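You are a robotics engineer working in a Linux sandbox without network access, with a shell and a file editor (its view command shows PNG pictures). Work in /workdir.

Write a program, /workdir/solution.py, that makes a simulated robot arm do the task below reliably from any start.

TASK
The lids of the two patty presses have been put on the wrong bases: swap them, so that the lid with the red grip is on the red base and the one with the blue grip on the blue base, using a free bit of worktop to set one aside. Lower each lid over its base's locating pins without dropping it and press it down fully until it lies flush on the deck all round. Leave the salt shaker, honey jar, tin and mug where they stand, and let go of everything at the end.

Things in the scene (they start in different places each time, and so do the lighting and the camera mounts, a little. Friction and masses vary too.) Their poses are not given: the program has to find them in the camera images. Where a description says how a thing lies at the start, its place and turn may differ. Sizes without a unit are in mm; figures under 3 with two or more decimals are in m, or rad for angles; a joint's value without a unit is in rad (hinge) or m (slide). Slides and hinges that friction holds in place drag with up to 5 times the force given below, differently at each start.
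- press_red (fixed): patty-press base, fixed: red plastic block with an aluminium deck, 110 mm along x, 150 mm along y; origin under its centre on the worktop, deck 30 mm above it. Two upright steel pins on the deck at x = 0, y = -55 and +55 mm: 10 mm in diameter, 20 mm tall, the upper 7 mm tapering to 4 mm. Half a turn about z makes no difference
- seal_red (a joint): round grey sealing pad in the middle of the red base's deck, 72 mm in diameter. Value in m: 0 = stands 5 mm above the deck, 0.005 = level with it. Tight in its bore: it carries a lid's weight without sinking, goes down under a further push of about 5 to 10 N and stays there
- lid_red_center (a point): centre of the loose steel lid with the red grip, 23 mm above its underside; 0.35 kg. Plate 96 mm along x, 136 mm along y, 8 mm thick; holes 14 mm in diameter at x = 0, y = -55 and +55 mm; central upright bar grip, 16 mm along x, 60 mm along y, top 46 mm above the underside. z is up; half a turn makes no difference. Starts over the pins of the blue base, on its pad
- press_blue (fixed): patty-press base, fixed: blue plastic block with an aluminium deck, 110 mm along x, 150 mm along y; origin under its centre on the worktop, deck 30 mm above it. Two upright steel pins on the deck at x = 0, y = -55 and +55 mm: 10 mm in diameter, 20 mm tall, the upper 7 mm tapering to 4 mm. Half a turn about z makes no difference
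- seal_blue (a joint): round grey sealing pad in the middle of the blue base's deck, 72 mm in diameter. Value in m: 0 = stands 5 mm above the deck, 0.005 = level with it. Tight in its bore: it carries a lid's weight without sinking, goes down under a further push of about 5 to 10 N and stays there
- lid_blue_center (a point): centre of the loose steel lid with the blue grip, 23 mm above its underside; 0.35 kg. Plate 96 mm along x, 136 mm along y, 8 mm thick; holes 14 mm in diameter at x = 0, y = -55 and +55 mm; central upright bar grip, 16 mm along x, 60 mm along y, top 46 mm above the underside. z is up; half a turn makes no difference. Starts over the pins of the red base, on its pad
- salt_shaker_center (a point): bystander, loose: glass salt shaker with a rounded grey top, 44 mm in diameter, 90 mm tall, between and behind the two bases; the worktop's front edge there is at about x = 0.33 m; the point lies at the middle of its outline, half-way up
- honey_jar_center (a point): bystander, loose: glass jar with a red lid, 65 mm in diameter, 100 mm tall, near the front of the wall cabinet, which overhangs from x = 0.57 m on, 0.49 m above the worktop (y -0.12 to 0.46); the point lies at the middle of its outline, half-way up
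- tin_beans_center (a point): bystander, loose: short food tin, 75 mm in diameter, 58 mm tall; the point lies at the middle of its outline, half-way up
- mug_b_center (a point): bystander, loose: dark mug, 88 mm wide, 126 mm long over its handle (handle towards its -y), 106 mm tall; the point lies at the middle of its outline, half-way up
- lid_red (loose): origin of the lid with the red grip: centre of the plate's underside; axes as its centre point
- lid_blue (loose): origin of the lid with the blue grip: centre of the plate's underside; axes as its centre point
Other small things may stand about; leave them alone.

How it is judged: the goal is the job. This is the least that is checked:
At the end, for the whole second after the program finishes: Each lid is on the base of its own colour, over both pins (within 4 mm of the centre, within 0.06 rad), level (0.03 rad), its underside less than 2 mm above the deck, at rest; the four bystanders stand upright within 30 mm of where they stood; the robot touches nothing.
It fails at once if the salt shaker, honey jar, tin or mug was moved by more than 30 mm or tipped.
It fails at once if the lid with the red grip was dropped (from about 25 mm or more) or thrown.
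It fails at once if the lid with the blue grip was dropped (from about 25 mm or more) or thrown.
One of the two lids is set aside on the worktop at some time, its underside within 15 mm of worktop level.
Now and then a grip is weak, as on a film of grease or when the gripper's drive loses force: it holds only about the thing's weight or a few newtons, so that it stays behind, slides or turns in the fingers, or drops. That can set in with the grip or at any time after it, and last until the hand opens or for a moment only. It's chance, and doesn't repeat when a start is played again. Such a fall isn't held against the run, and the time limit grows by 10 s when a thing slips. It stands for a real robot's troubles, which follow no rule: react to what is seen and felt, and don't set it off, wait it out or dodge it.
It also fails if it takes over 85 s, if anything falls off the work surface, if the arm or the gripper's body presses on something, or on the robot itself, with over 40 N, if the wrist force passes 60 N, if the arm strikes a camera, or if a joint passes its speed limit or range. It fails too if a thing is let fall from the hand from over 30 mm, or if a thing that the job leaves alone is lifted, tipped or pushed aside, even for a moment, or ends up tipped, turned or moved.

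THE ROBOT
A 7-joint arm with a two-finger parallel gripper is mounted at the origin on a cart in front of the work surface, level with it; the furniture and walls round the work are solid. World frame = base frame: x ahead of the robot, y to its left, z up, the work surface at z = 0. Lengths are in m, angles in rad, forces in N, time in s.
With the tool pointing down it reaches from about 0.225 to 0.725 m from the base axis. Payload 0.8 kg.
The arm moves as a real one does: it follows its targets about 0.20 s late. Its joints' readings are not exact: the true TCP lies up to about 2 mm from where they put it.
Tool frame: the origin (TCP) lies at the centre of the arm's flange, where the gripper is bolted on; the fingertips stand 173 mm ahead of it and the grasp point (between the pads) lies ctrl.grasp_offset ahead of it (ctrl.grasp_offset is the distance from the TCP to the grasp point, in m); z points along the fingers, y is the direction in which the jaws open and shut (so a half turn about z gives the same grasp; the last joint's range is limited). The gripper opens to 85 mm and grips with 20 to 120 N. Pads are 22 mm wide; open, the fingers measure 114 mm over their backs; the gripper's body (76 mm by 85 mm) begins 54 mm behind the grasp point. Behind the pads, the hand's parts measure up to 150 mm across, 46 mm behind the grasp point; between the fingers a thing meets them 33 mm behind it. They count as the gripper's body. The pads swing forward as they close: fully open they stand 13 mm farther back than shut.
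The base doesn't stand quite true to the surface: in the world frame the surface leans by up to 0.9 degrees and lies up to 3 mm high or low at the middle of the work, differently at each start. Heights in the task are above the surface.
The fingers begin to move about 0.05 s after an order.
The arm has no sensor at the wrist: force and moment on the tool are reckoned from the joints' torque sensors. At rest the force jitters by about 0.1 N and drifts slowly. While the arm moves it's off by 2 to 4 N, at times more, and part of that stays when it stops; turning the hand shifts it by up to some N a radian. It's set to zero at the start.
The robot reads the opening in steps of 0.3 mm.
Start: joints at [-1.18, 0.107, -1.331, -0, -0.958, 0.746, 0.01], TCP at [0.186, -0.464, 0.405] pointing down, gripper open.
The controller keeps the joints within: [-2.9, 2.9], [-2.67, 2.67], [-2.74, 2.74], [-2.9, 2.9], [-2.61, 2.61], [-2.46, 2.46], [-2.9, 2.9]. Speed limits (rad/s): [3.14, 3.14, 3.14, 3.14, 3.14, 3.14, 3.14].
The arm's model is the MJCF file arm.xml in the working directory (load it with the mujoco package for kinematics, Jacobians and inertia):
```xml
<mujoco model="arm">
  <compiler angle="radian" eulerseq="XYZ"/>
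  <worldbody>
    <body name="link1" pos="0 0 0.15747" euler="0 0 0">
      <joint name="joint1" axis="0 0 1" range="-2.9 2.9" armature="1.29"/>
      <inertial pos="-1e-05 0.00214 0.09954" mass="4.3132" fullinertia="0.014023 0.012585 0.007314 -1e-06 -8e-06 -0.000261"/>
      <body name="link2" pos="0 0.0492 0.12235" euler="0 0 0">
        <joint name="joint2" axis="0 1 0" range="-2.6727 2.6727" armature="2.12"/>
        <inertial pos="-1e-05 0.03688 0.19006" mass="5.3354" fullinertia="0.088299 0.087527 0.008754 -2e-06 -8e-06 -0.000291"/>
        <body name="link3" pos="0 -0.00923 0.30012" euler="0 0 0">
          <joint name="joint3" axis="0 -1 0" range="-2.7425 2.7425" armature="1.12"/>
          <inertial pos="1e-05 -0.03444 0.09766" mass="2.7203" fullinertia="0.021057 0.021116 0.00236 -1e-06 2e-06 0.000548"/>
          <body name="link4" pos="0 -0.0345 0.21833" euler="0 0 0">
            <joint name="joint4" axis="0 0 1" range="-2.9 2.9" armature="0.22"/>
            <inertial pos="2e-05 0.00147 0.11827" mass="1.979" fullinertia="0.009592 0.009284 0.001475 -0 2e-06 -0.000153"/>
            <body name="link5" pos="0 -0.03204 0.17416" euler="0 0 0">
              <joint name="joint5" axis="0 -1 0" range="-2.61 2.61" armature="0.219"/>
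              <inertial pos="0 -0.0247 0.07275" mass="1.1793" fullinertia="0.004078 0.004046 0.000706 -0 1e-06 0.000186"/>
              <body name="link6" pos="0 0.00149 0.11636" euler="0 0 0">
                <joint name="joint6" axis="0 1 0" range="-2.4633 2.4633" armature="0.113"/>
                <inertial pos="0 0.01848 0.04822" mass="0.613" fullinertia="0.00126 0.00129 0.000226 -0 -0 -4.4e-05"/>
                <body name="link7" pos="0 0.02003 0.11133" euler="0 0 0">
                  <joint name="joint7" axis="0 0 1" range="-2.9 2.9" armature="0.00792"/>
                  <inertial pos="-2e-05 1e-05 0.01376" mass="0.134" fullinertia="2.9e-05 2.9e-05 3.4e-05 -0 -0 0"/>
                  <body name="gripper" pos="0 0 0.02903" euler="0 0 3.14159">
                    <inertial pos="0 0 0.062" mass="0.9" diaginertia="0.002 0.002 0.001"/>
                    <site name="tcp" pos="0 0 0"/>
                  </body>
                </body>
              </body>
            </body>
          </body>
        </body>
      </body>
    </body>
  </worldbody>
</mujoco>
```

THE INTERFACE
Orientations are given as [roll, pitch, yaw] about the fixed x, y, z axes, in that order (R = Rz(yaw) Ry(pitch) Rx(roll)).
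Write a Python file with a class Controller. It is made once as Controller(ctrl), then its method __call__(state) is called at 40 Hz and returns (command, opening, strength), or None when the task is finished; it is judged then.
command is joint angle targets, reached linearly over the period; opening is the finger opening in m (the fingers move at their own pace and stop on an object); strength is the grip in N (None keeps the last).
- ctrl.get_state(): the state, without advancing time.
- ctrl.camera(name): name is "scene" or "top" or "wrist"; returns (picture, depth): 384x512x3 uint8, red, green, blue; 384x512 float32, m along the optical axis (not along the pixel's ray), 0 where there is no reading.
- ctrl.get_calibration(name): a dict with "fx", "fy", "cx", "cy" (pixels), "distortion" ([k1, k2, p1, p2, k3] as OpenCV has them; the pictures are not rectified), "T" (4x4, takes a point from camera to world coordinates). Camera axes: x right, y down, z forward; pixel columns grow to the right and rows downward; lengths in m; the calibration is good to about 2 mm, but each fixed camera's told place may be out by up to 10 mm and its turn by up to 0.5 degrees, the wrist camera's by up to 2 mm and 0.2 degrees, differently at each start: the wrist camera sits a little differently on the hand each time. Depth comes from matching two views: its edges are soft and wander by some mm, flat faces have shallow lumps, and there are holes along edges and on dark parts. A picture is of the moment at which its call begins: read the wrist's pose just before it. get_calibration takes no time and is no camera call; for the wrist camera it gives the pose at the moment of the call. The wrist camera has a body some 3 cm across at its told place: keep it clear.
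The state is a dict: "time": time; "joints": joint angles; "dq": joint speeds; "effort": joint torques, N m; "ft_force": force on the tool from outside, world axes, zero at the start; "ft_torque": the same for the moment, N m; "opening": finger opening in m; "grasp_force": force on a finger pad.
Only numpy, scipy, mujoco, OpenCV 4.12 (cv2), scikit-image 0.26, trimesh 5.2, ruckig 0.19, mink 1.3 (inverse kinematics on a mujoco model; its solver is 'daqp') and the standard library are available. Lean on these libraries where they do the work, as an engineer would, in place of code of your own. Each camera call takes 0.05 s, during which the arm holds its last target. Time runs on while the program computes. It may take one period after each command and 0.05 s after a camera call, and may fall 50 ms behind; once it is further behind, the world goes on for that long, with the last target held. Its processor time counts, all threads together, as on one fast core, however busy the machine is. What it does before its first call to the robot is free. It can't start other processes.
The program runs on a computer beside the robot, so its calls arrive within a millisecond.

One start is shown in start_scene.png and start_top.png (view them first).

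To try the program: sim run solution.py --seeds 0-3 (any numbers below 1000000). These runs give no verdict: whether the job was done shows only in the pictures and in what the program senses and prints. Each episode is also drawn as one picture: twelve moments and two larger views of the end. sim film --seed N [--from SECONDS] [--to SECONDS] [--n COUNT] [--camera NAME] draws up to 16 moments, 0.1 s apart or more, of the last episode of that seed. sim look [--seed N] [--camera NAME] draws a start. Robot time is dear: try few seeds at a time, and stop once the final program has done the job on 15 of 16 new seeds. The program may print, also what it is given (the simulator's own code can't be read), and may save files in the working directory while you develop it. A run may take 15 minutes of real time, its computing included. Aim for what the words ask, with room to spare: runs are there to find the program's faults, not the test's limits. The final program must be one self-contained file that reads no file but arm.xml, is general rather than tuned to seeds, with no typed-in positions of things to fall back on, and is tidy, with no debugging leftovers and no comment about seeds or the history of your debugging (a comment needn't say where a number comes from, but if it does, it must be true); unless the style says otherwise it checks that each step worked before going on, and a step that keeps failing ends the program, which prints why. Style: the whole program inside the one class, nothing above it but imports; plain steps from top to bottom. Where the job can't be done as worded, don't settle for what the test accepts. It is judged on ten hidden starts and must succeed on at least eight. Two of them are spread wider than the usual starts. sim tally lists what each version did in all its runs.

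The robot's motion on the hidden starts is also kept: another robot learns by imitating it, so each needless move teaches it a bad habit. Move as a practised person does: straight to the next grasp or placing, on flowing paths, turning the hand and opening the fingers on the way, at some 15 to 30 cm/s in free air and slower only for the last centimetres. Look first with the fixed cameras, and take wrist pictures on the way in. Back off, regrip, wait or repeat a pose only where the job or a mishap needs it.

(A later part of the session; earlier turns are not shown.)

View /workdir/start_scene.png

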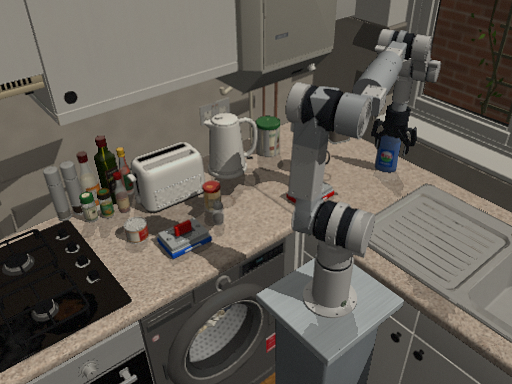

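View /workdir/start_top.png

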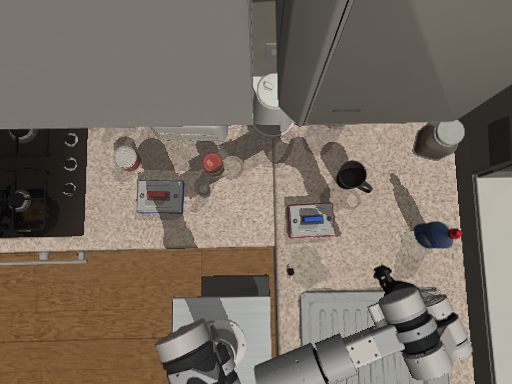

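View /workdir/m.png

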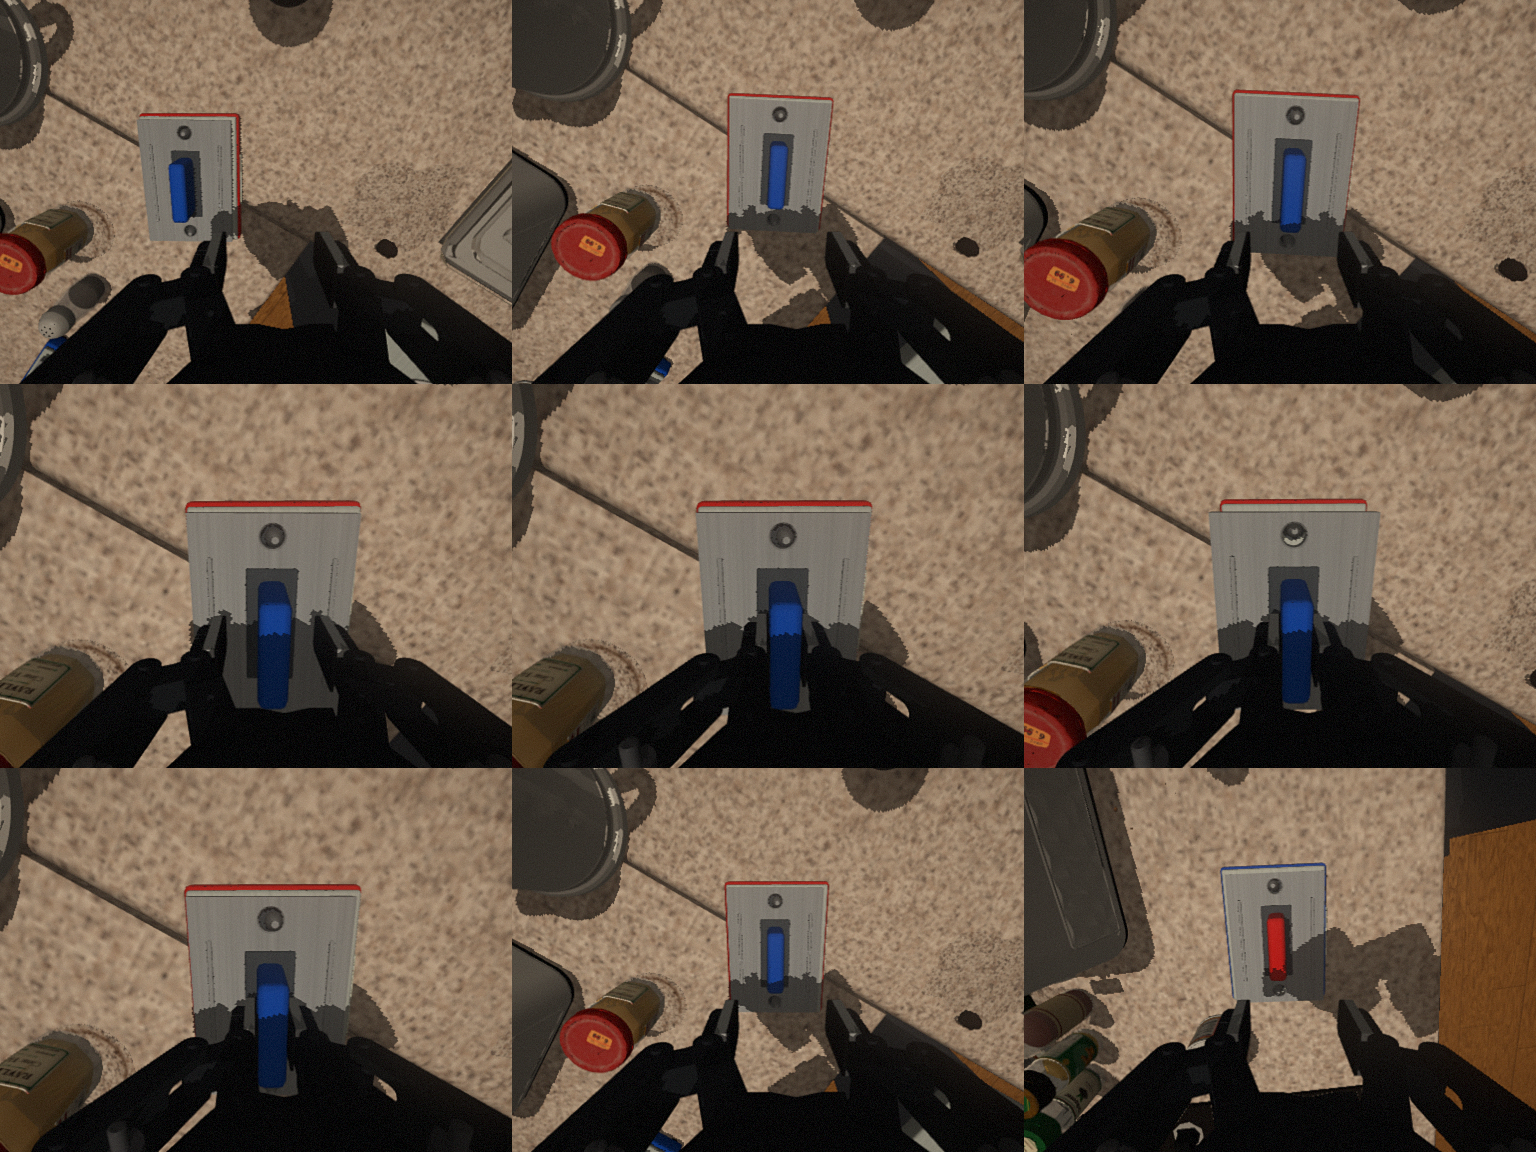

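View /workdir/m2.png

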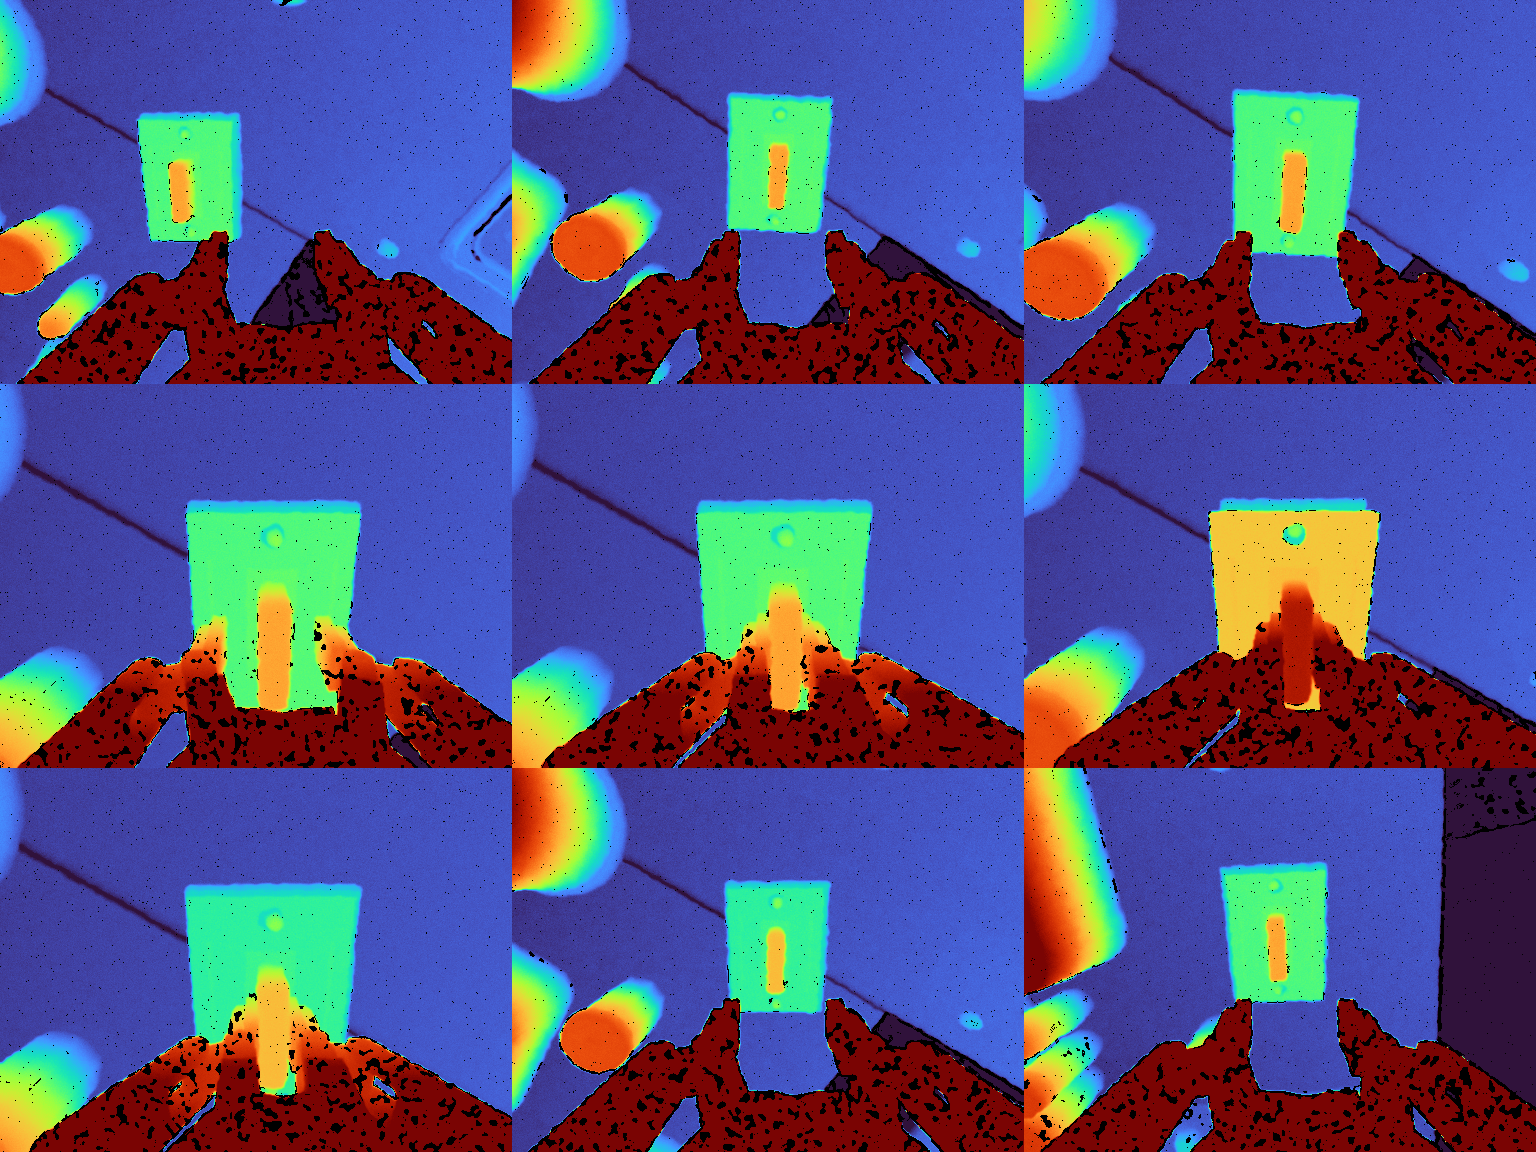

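```bash
cd /workdir; cat > dev/v2.py <<'E'
import pickle,glob,cv2,numpy as np
import sys; sys.path.insert(0,'dev'); from top import cloud
fs=sorted(glob.glob('data/e1*'))
rows=[]
for f in fs:
  log,pics=pickle.load(open(f,'rb'))
  r=[];r2=[]
  for i in (2,5,10,13):
    p=pics[i]; a=p[2][70:270,170:370]
    r.append(cv2.resize(a,None,fx=2.4,fy=2.4,interpolation=cv2.INTER_CUBIC)[...,::-1])
    P=cloud(p[1],p[3])[70:270,170:370,2]; z0=np.median(P[50:80,85:125])
    b=cv2.applyColorMap(np.clip((P-z0+.018)/.028*255,0,255).astype('u1'),cv2.COLORMAP_TURBO)
    r2.append(cv2.resize(b,None,fx=2.4,fy=2.4,interpolation=0))
  rows+= [np.hstack(r),np.hstack(r2)]
cv2.imwrite('m.png',np.vstack(rows))
E
python dev/v2.py
```

View /workdir/m.png

View /workdir/pics/film_22_0.png

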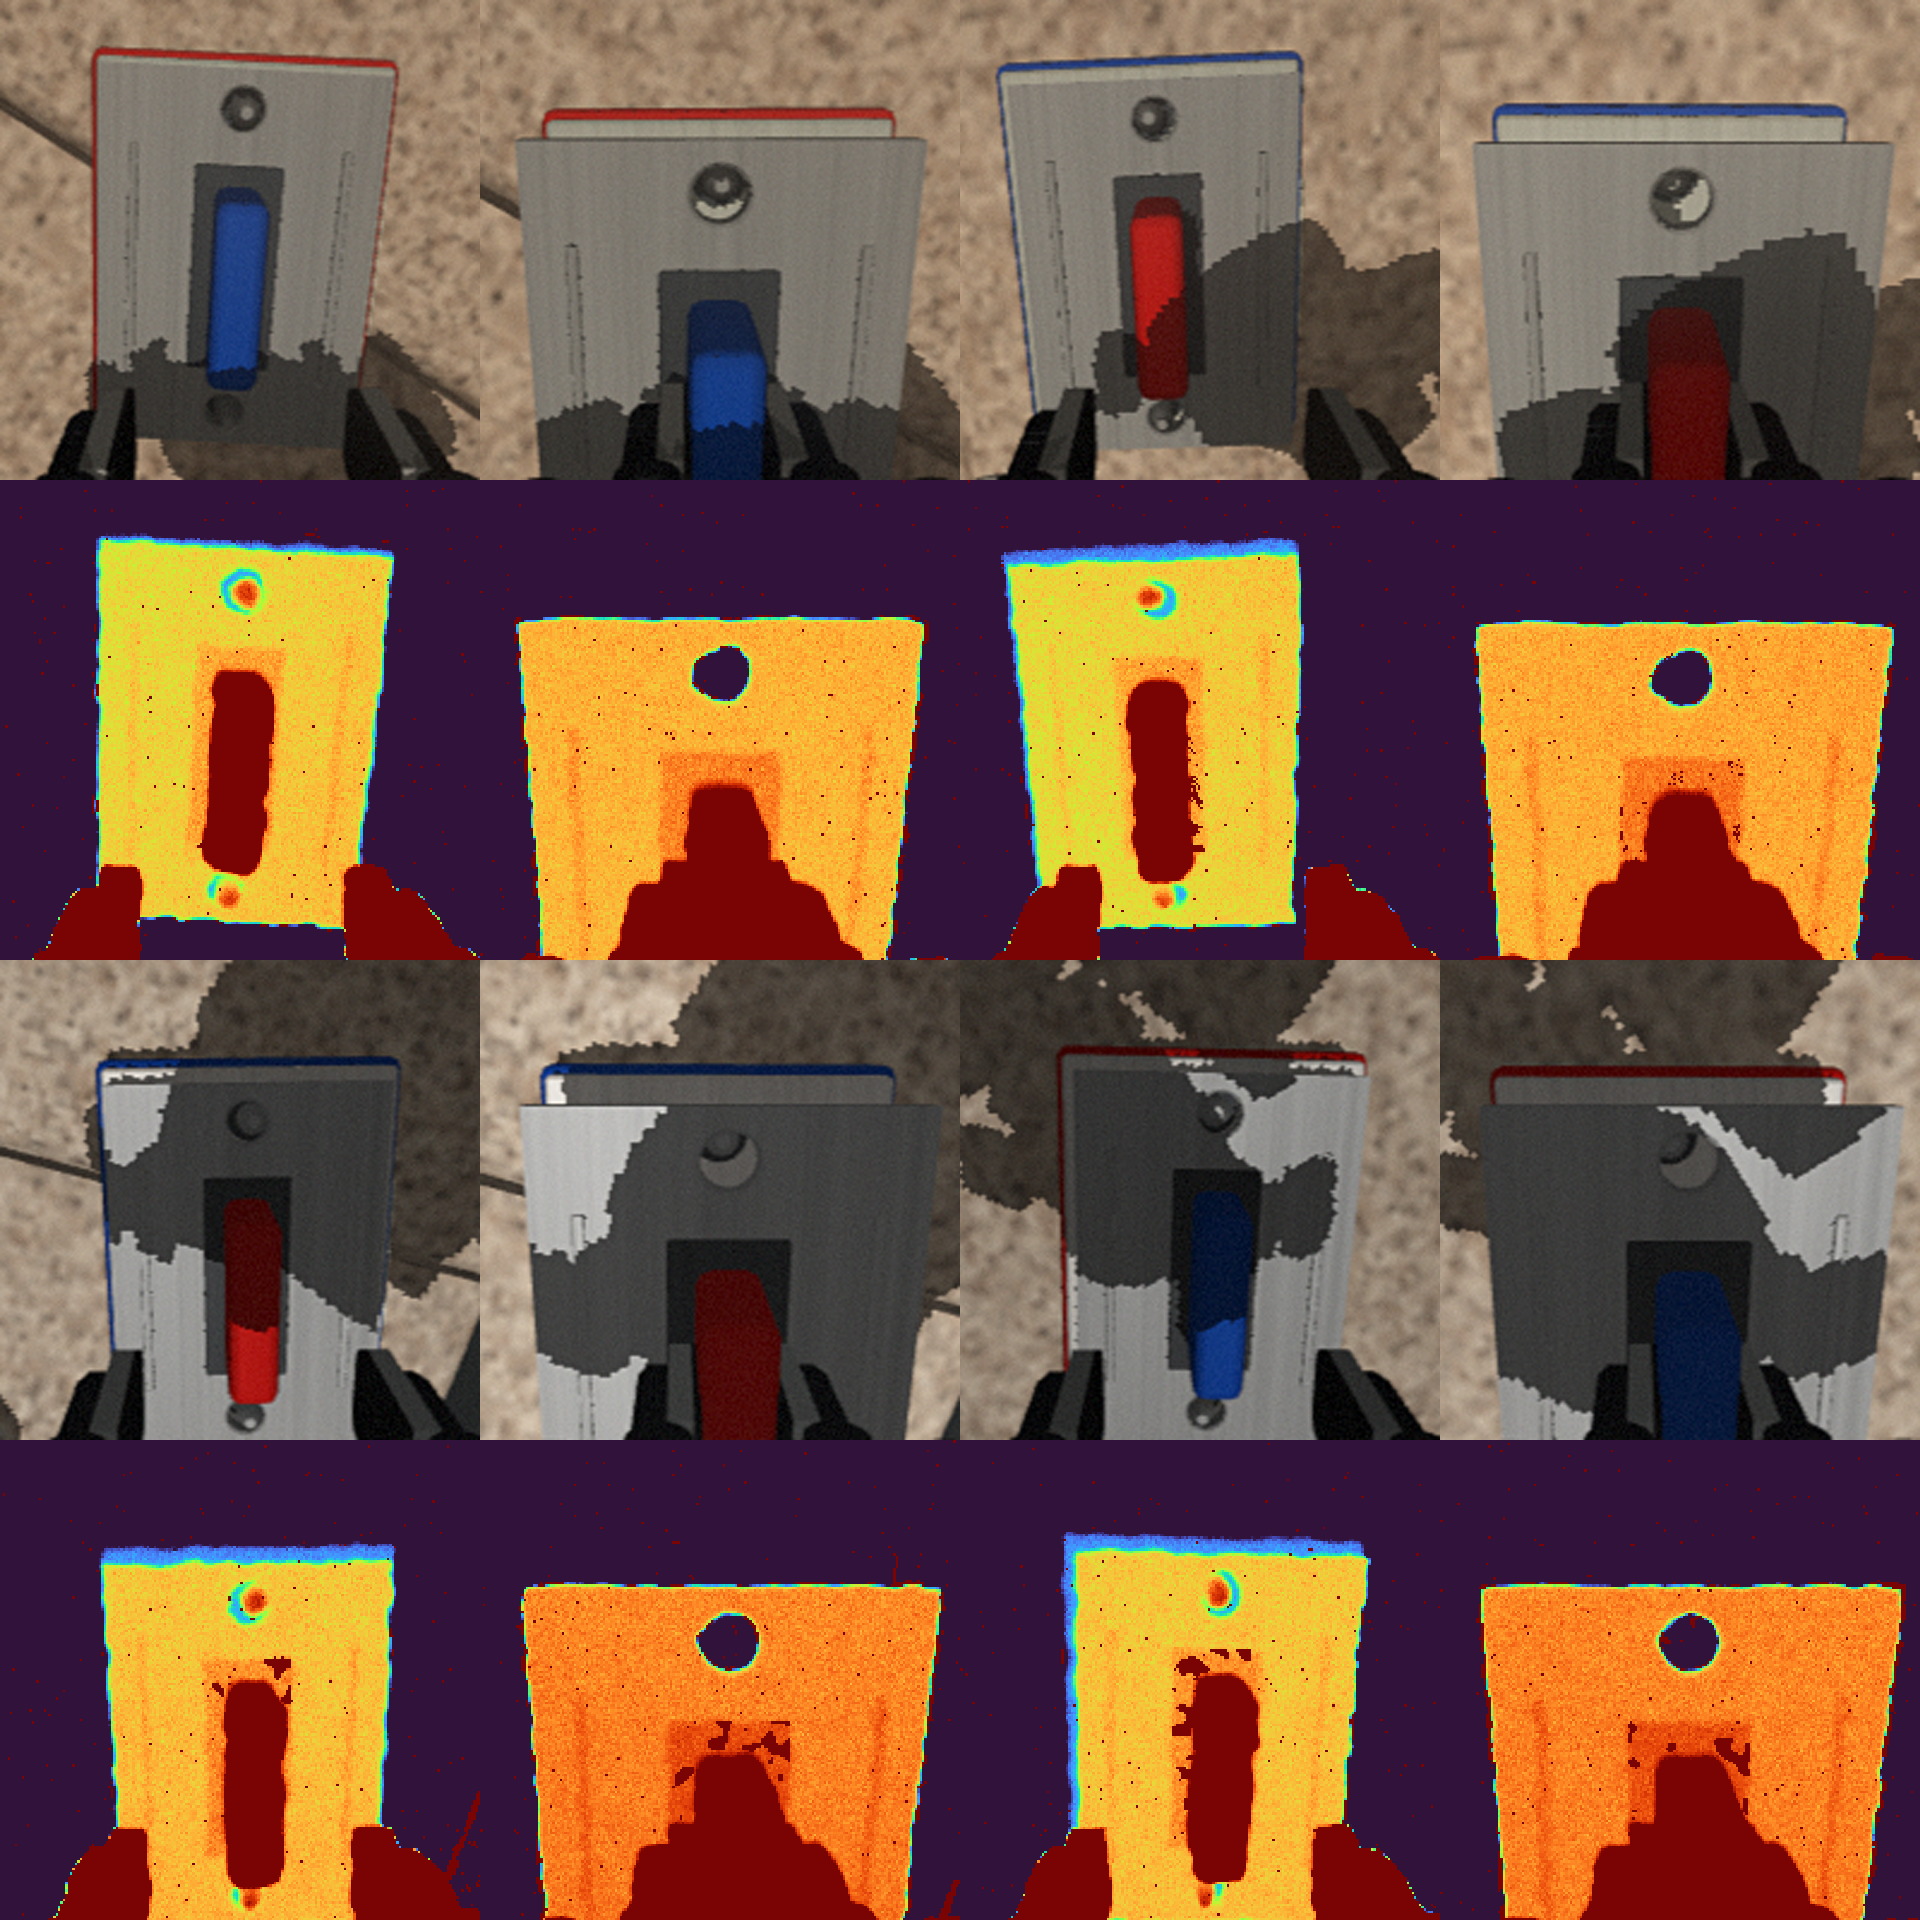

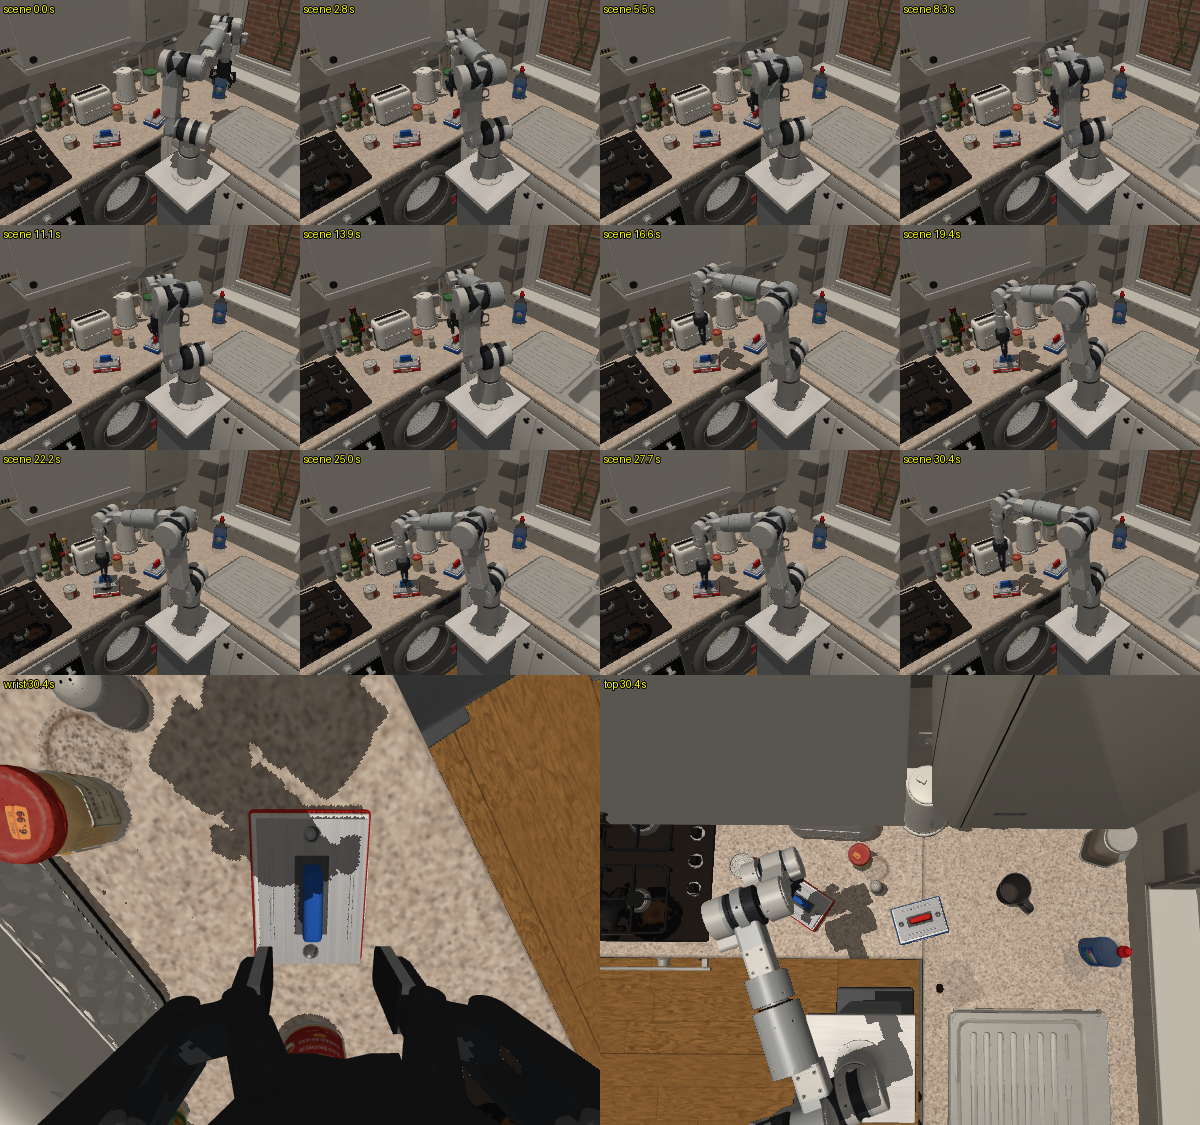

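```bash
cd /workdir; cat > dev/p1.py <<'E'
import pickle,glob,cv2,numpy as np,time
import sys; sys.path.insert(0,'dev'); from top import cloud
from scipy.optimize import least_squares
from scipy.spatial.transform import Rotation as Rot
np.set_printoptions(precision=4,suppress=True,linewidth=200)
def plane(Q,c,tols):
    A=np.c_[Q[:,:2],np.ones(len(Q))]
    for t in tols:
        k=abs(A@c-Q[:,2])<t;c=np.linalg.lstsq(A[k],Q[k,2],rcond=None)[0]
    return c,np.std((A@c-Q[:,2])[k])
def rect(p,half,x0):
    def f(x):
        c,s=np.cos(x[2]),np.sin(x[2]);l=np.abs((p-x[:2])@np.array([[c,-s],[s,c]]))-half
        return l.max(1)-x[3]
    r=least_squares(f,np.r_[x0,0],loss='cauchy',f_scale=.001,x_scale=[1,1,15,1]);return r.x,np.median(abs(r.fun))
for f in sorted(glob.glob('data/e1*')):
  log,pics=pickle.load(open(f,'rb'))
  for n,(tag,K,im,z,pose,st) in enumerate(pics):
    ref=pics[n//8*8+3][4]; P=cloud(K,z);ok=z>0
    Q=P[ok][::7];Q=Q[np.hypot(*(Q[:,:2]-ref[:2]).T)<.2];t,sd=plane(Q,np.zeros(3),(.015,.005,.002,.0015))
    c,s=np.cos(ref[3]),np.sin(ref[3]);R=np.array([[c,-s],[s,c]]);L=(P[...,:2]-ref[:2])@R
    m=ok&(abs(L[...,0])<.044)&(abs(L[...,0])>.018)&(abs(L[...,1])<.062);z0=np.percentile(P[m][:,2],25)
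    pl,sd2=plane(P[m],np.array([0,0,z0]),(.004,.002,.001))
    H=P[...,2]-P[...,:2]@pl[:2]-pl[2]
    o=K['T'][:3,3];D=cloud(K,np.ones_like(z))-o
    def onto(mask,dz):
        d=D[mask];k=(pl[2]+dz+o[:2]@pl[:2]-o[2])/(d[:,2]-d[:,:2]@pl[:2]);return (o+d*k[:,None])[:,:2]
    on=(ok&(abs(H)<.003)&(abs(L[...,0])<.06)&(abs(L[...,1])<.08)).astype('u1');on=cv2.morphologyEx(on,cv2.MORPH_CLOSE,np.ones((3,3)))
    low=cv2.dilate((ok&(H<-.004)).astype('u1'),np.ones((5,5)));hi=cv2.dilate((ok&(H>.004)).astype('u1'),np.ones((7,7)))
    e=(on>cv2.erode(on,np.ones((3,3))))&(low>0)&(hi==0)
    x,r=rect(onto(e,0),[.048,.068],ref[[0,1,3]])
    I=im.astype(float);col=(n//8+('3890276' in f))%2
    ch=((I[...,0]-I[...,1:].max(2)) if col==0 else (I[...,2]-I[...,:2].max(2)))/(I.max(2)+8)
    rim=(ch>(.4 if col==0 else .25))
    pr=onto(rim,-.015 if tag not in('held','pressed','after') else (-.05 if tag=='held' else -.01));l=abs((pr-x[:2])@R)-[.055,.075];pr=pr[abs(l.max(1))<.008]
    b,rb=rect(pr,[.055,.075],x[:3])
    pins=[]
    for sg in (1,-1):
        k=ok&(H>.0025)&(H<.009)&(np.hypot(L[...,0],L[...,1]-sg*.055)<.009)
        pins.append(L[k].mean(0)-[0,sg*.055] if k.sum()>3 else np.zeros(2)*np.nan)
    loc=lambda x:np.r_[(x[:2]-ref[:2])@R,x[2]-ref[3],x[3]]*1000
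    ctr=np.r_[ref[:2],1]
    print('%8s'%tag,'tab',(t[:2]*1e3).round(1),'%.1f'%(t@ctr*1e3),'pl',(pl[:2]*1e3).round(1),'h %.1f'%((pl-t)@ctr*1e3),'lid',loc(x).round(1),'%.2f'%(r*1e3),'base',loc(b).round(1),len(pr),'pins',(np.array(pins).ravel()*1e3).round(1))
  for l in log:
    if 7.3<l['time']<7.9 and '1664555' in f: print(round(l['time'],3),l['opening'],round(l['grasp_force'],1),l['ft_force'].round(1))
  print([ (round(l['pose'][2],4),round(l['ft_force'][2])) for l in log if l['tag']=='press' and l['time']>18][::10])
  print(np.array([p[5]['joints'] for p in pics[1::2]]))
E
python dev/p1.py
```

```text
  moving tab [-15.5  -1.8] 0.4 pl [-17.4  -2.2] h 43.1 lid [ 2.2 -2.8 -5.  -1.6] 0.42 base [ 4.4 -2.2  4.  -3.1] 680 pins [ 3.  -4.8  3.7 -2.9]
    h190 tab [-15.1  -2.3] 0.7 pl [-15.2  -0.8] h 43.1 lid [ 1.4 -2.2 -7.7 -1.5] 0.60 base [ 2.1 -3.1  4.9 -2.4] 607 pins [ 1.3 -3.2  3.2 -2.9]
    h140 tab [-15.2  -2.1] 0.7 pl [-15.2  -1.9] h 43.1 lid [ 1.  -2.2  0.5 -1.3] 0.45 base [ 1.9 -3.1  5.7 -2.4] 613 pins [ 1.3 -3.6  2.4 -2. ]
     low tab [-15.1  -2.1] 0.6 pl [-15.4  -1.6] h 43.0 lid [ 0.4 -1.8 -2.4 -1.3] 0.28 base [ 3.8 -4.3  4.9 -0.9] 967 pins [ 1.6 -3.4 -7.3 -1.4]
  closed tab [-15.2  -1.9] 0.7 pl [-11.3   3.7] h 43.2 lid [ 0.2 -1.7  3.8 -1.3] 0.27 base [ 1.7 -1.9  5.7 -3.3] 946 pins [ 1.5 -3.6  nan  nan]
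    held tab [-15.2  -1.8] 0.7 pl [ 1.1 -1.7] h 73.4 lid [-0.4 -1.8  1.9 -1.5] 0.29 base [ 2.1 -3.3  4.  -2. ] 714 pins [ nan  nan -0.9 -5.8]
 pressed tab [-15.1  -1.9] 0.7 pl [-17.1   0.5] h 38.1 lid [ 0.1 -2.1  5.3 -1. ] 0.28 base [ 1.3 -1.9  5.4 -3.2] 1037 pins [ 1.4 -2.9 -0.4 -5.9]
   after tab [-15.1  -2.1] 0.7 pl [-14.8  -1.4] h 38.1 lid [ 0.9 -2.2  4.4 -1. ] 0.61 base [ 2.2 -2.7  5.7 -2.4] 618 pins [ 2.4 -3.1  2.2 -1.6]
  moving tab [-12.7  -2.6] -0.0 pl [-13.7  -4.3] h 43.0 lid [ 0.6 -1.4 -5.7 -1.2] 0.42 base [ 4.5 -4.1 -8.2  3.1] 603 pins [-0.2 -0.6 -0.3 -2. ]
    h190 tab [-11.9  -3.4] 0.1 pl [-12.2  -3. ] h 43.1 lid [ 0.7 -2.3 -3.1 -1.4] 0.50 base [-1.  -1.2 -3.3 -2.3] 334 pins [-0.9 -1.7 -2.  -0.6]
    h140 tab [-12.   -3.3] 0.1 pl [-12.3  -2.4] h 43.0 lid [ 0.5 -2.4 -6.  -1.4] 0.39 base [ 3.5 -5.7 -4.5  2. ] 365 pins [-1.3 -1.4 -1.1  0.4]
     low tab [-12.2  -3.2] 0.1 pl [-12.1  -2.7] h 43.0 lid [ 0.5 -2.1 -3.3 -1.1] 0.27 base [ 3.6 -5.   0.2  1.6] 1030 pins [-0.8 -1.8 -7.1 -1.8]
  closed tab [-12.2  -3.2] 0.0 pl [-6.4 -1.6] h 43.2 lid [-0.2 -2.   0.7 -1.2] 0.27 base [ 3.  -4.4 -3.5  1. ] 1046 pins [-0.6 -1.8  nan  nan]
    held tab [-12.2  -3.3] 0.1 pl [-5.6 -2. ] h 77.5 lid [ 0.  -1.9 -1.  -1.5] 0.30 base [ 0.3 -2.1 -0.9 -1.4] 636 pins [nan nan nan nan]
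 pressed tab [-12.3  -3.4] 0.1 pl [-12.   -1.3] h 38.1 lid [-0.6 -2.2  1.4 -1. ] 0.26 base [ 2.5 -4.1 -5.2  0.7] 1079 pins [-1.3 -0.8  nan  nan]
   after tab [-12.1  -3.4] 0.1 pl [-11.3  -2.7] h 38.1 lid [-1.4 -2.3 -4.  -1. ] 0.48 base [-1.3 -0.6 -4.7 -2.4] 384 pins [-0.5 -1.4 -1.4 -0.4]
7.325 0.015179999999999999 60.4 [ 0.5  1.3 -3.5]
7.35 0.015179999999999999 60.4 [ 0.7  0.4 -3.6]
7.375 0.015179999999999999 60.4 [ 1.2  0.3 -2.6]
7.4 0.015179999999999999 60.4 [ 1.2  0.8 -3.3]
7.425 0.015179999999999999 60.4 [ 0.   0.6 -3.4]
7.45 0.015179999999999999 60.4 [-0.   1.4 -3.9]
7.475 0.015179999999999999 60.4 [-0.1  1.3 -4.1]
7.5 0.015179999999999999 60.4 [-0.1  1.7 -3.9]
7.525 0.015179999999999999 60.2 [-0.3  1.4 -3.8]
7.55 0.015179999999999999 60.2 [-0.1  1.2 -4.1]
7.575 0.015456 44.3 [-0.   1.  -3.6]
7.6 0.015456 29.7 [ 0.2  1.7 -3.4]
7.625 0.015456 25.1 [ 0.4  1.7 -3.3]
7.65 0.014903999999999999 64.0 [ 0.9  0.8 -4.2]
7.675 0.014903999999999999 64.0 [ 0.8  1.3 -4.1]
7.7 0.014903999999999999 64.0 [ 0.9  1.2 -4.2]
7.725 0.014903999999999999 64.0 [ 0.9  0.9 -4.2]
7.75 0.014903999999999999 64.0 [ 0.8  0.9 -3.6]
7.775 0.014903999999999999 64.0 [ 0.9  1.3 -3.6]
7.8 0.014903999999999999 64.0 [ 0.9  1.1 -3.5]
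7.825 0.014903999999999999 64.0 [ 1.   1.4 -3.6]
7.85 0.014903999999999999 64.0 [ 0.8  1.4 -3.6]
7.875 0.014903999999999999 64.0 [ 1.   1.1 -3.8]
[(np.float64(0.0725), -4), (np.float64(0.072), -3), (np.float64(0.0707), -4), (np.float64(0.0695), -3), (np.float64(0.0686), -2), (np.float64(0.0685), 4), (np.float64(0.0684), 8), (np.float64(0.0672), 9), (np.float64(0.0659), 9), (np.float64(0.0647), 9), (np.float64(0.0636), 10), (np.float64(0.0635), 13), (np.float64(0.0635), 16), (np.float64(0.0634), 19), (np.float64(0.0634), 21), (np.float64(0.0634), 20)]
[[-0.3332  0.1446 -1.4275 -0.     -0.8993  0.6704  0.6522]
 [-0.3554  0.2887 -1.5465 -0.0001 -0.7798  0.5255  0.6767]
 [-0.3555  0.2517 -1.5085  0.0002 -0.8144  0.5675  0.6771]
 [-0.3556  0.1942 -1.3745  0.0001 -0.9018  0.6726  0.6768]
 [ 0.4435  0.2876 -1.263   0.0004 -0.9097  0.6812  2.1605]
 [ 0.4104  0.3798 -1.4348 -0.0001 -0.7908  0.5353  2.0828]
 [ 0.4102  0.3447 -1.397   0.0001 -0.8244  0.5761  2.0826]
 [ 0.4105  0.2907 -1.2616 -0.0001 -0.9096  0.6809  2.0829]]
  moving tab [-1.7  8.4] 2.3 pl [-0.4  7.7] h 43.2 lid [ 1.4 -2.7  2.8 -1.5] 0.39 base [-0.4 -3.7 -2.3  0.8] 693 pins [ 2.9 -3.1  nan  nan]
    h190 tab [-1.1  7.4] 2.4 pl [0. 7.] h 43.2 lid [ 1.1 -2.9  1.4 -1.3] 0.44 base [ 1.7 -1.8 -2.7 -2.1] 477 pins [ 2.4 -1.8  2.3 -1. ]
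    h140 tab [-1.   7.3] 2.6 pl [-0.8  8.9] h 43.2 lid [ 1.  -3.1 10.5 -1.1] 0.49 base [ 1.4 -1.5 -3.  -2.5] 688 pins [ 2.5 -2.4  1.3 -0.8]
     low tab [-1.1  7.8] 2.9 pl [-0.3  8.4] h 43.1 lid [ 0.2 -3.  -3.5 -1. ] 0.23 base [ 5.  -5.4 -6.1  1.3] 1079 pins [ 1.9 -2.   nan  nan]
  closed tab [-1.1  7.8] 2.9 pl [-0.7 10.2] h 43.2 lid [ 1.2 -2.8  0.7 -1. ] 0.21 base [ 3.8 -3.7 -5.3 -0.4] 1220 pins [ 1.6 -2.2  nan  nan]
    held tab [-1.2  7.8] 2.8 pl [-1.7 10.5] h 77.6 lid [ 2.  -3.5  0.7 -1.2] 0.30 base [ 4.  -4.1 -4.  -0. ] 739 pins [nan nan nan nan]
 pressed tab [-1.1  7.9] 2.9 pl [-1.7 10.2] h 38.2 lid [ 0.1 -1.9  1.6 -0.7] 0.22 base [ 3.3 -3.1 -2.4 -0.9] 1233 pins [ 1.5 -1.9  nan  nan]
   after tab [-0.9  7.5] 2.4 pl [-0.7  6.3] h 38.2 lid [ 0.4 -1.6  2.1 -0.9] 0.31 base [ 1.6 -1.7 -3.1 -2.2] 494 pins [ 3.  -1.8  1.6 -1.5]
  moving tab [1.5 5.4] 5.0 pl [1.7 6. ] h 43.2 lid [ 0.6 -1.8 -4.2 -1.5] 0.67 base [-3.   2.2 -1.9 -3.3] 923 pins [-1.1 -1.7  0.4 -0.8]
    h190 tab [1.6 4.4] 5.2 pl [2.  4.5] h 43.2 lid [ 0.3 -3.  -3.1 -1.5] 0.51 base [-1.7 -1.7 -1.3 -2.3] 520 pins [-1.1 -2.  -0.9 -0.7]
    h140 tab [1.8 4.4] 5.4 pl [2.5 5.1] h 43.2 lid [ 0.8 -3.1  6.9 -1.3] 0.42 base [ 3.6 -6.8 -1.1  2.7] 700 pins [-0.4 -2.6 -0.2 -1.5]
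     low tab [1.7 4.3] 5.6 pl [2.  4.4] h 43.2 lid [ 0.8 -3.  -4.7 -0.9] 0.26 base [ 84.7 -87.7  -3.1  83.3] 1135 pins [-0.4 -2.3 -6.2  2.1]
  closed tab [1.8 4.4] 5.6 pl [6. 5.] h 43.3 lid [ 0.8 -3.1 -1.1 -0.9] 0.24 base [-1.4 -1.  -2.9 -3.2] 1118 pins [-0.6 -2.2  nan  nan]
    held tab [1.8 4.3] 5.5 pl [3.8 5.1] h 77.8 lid [ 2.4 -2.9  1.2 -1.2] 0.33 base [-1.2 -1.3 -0.1 -2.8] 735 pins [nan nan nan nan]
 pressed tab [1.7 4.4] 5.6 pl [2.9 6.9] h 38.3 lid [ 0.5 -3.6 -1.2 -0.8] 0.23 base [ 3.7 -6.  -0.3  1.9] 1238 pins [-0.8 -1.8  nan  nan]
   after tab [2.1 4.5] 5.3 pl [0.8 4.1] h 38.2 lid [ 0.8 -2.8  3.5 -1.1] 0.41 base [-1.3 -1.8 -2.6 -2.1] 615 pins [-1.2 -2.1 -1.1 -0.3]
[(np.float64(0.0772), -2), (np.float64(0.0768), -3), (np.float64(0.0756), -3), (np.float64(0.0744), -3), (np.float64(0.0733), -3), (np.float64(0.0732), 4), (np.float64(0.0731), 9), (np.float64(0.0721), 9), (np.float64(0.0709), 9), (np.float64(0.0696), 9), (np.float64(0.0684), 10), (np.float64(0.0683), 14), (np.float64(0.0682), 18), (np.float64(0.0682), 22), (np.float64(0.0682), 24), (np.float64(0.0682), 24)]
[[-0.3649 -0.0103 -1.5898  0.     -0.8949  0.6674  0.9382]
 [-0.3757  0.0811 -1.7783 -0.0002 -0.765   0.5163  0.9116]
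 [-0.3758  0.0404 -1.7379  0.     -0.8034  0.5609  0.9114]
 [-0.3757 -0.0208 -1.6026  0.0002 -0.8943  0.6669  0.9117]
 [ 0.3503  0.1497 -1.4218  0.0002 -0.8995  0.6706  2.4755]
 [ 0.3563  0.2142 -1.6244 -0.0002 -0.7771  0.525   2.5007]
 [ 0.357   0.1767 -1.5849  0.0006 -0.8131  0.5677  2.5003]
 [ 0.3563  0.121  -1.4558  0.0002 -0.8976  0.6687  2.5006]]
```

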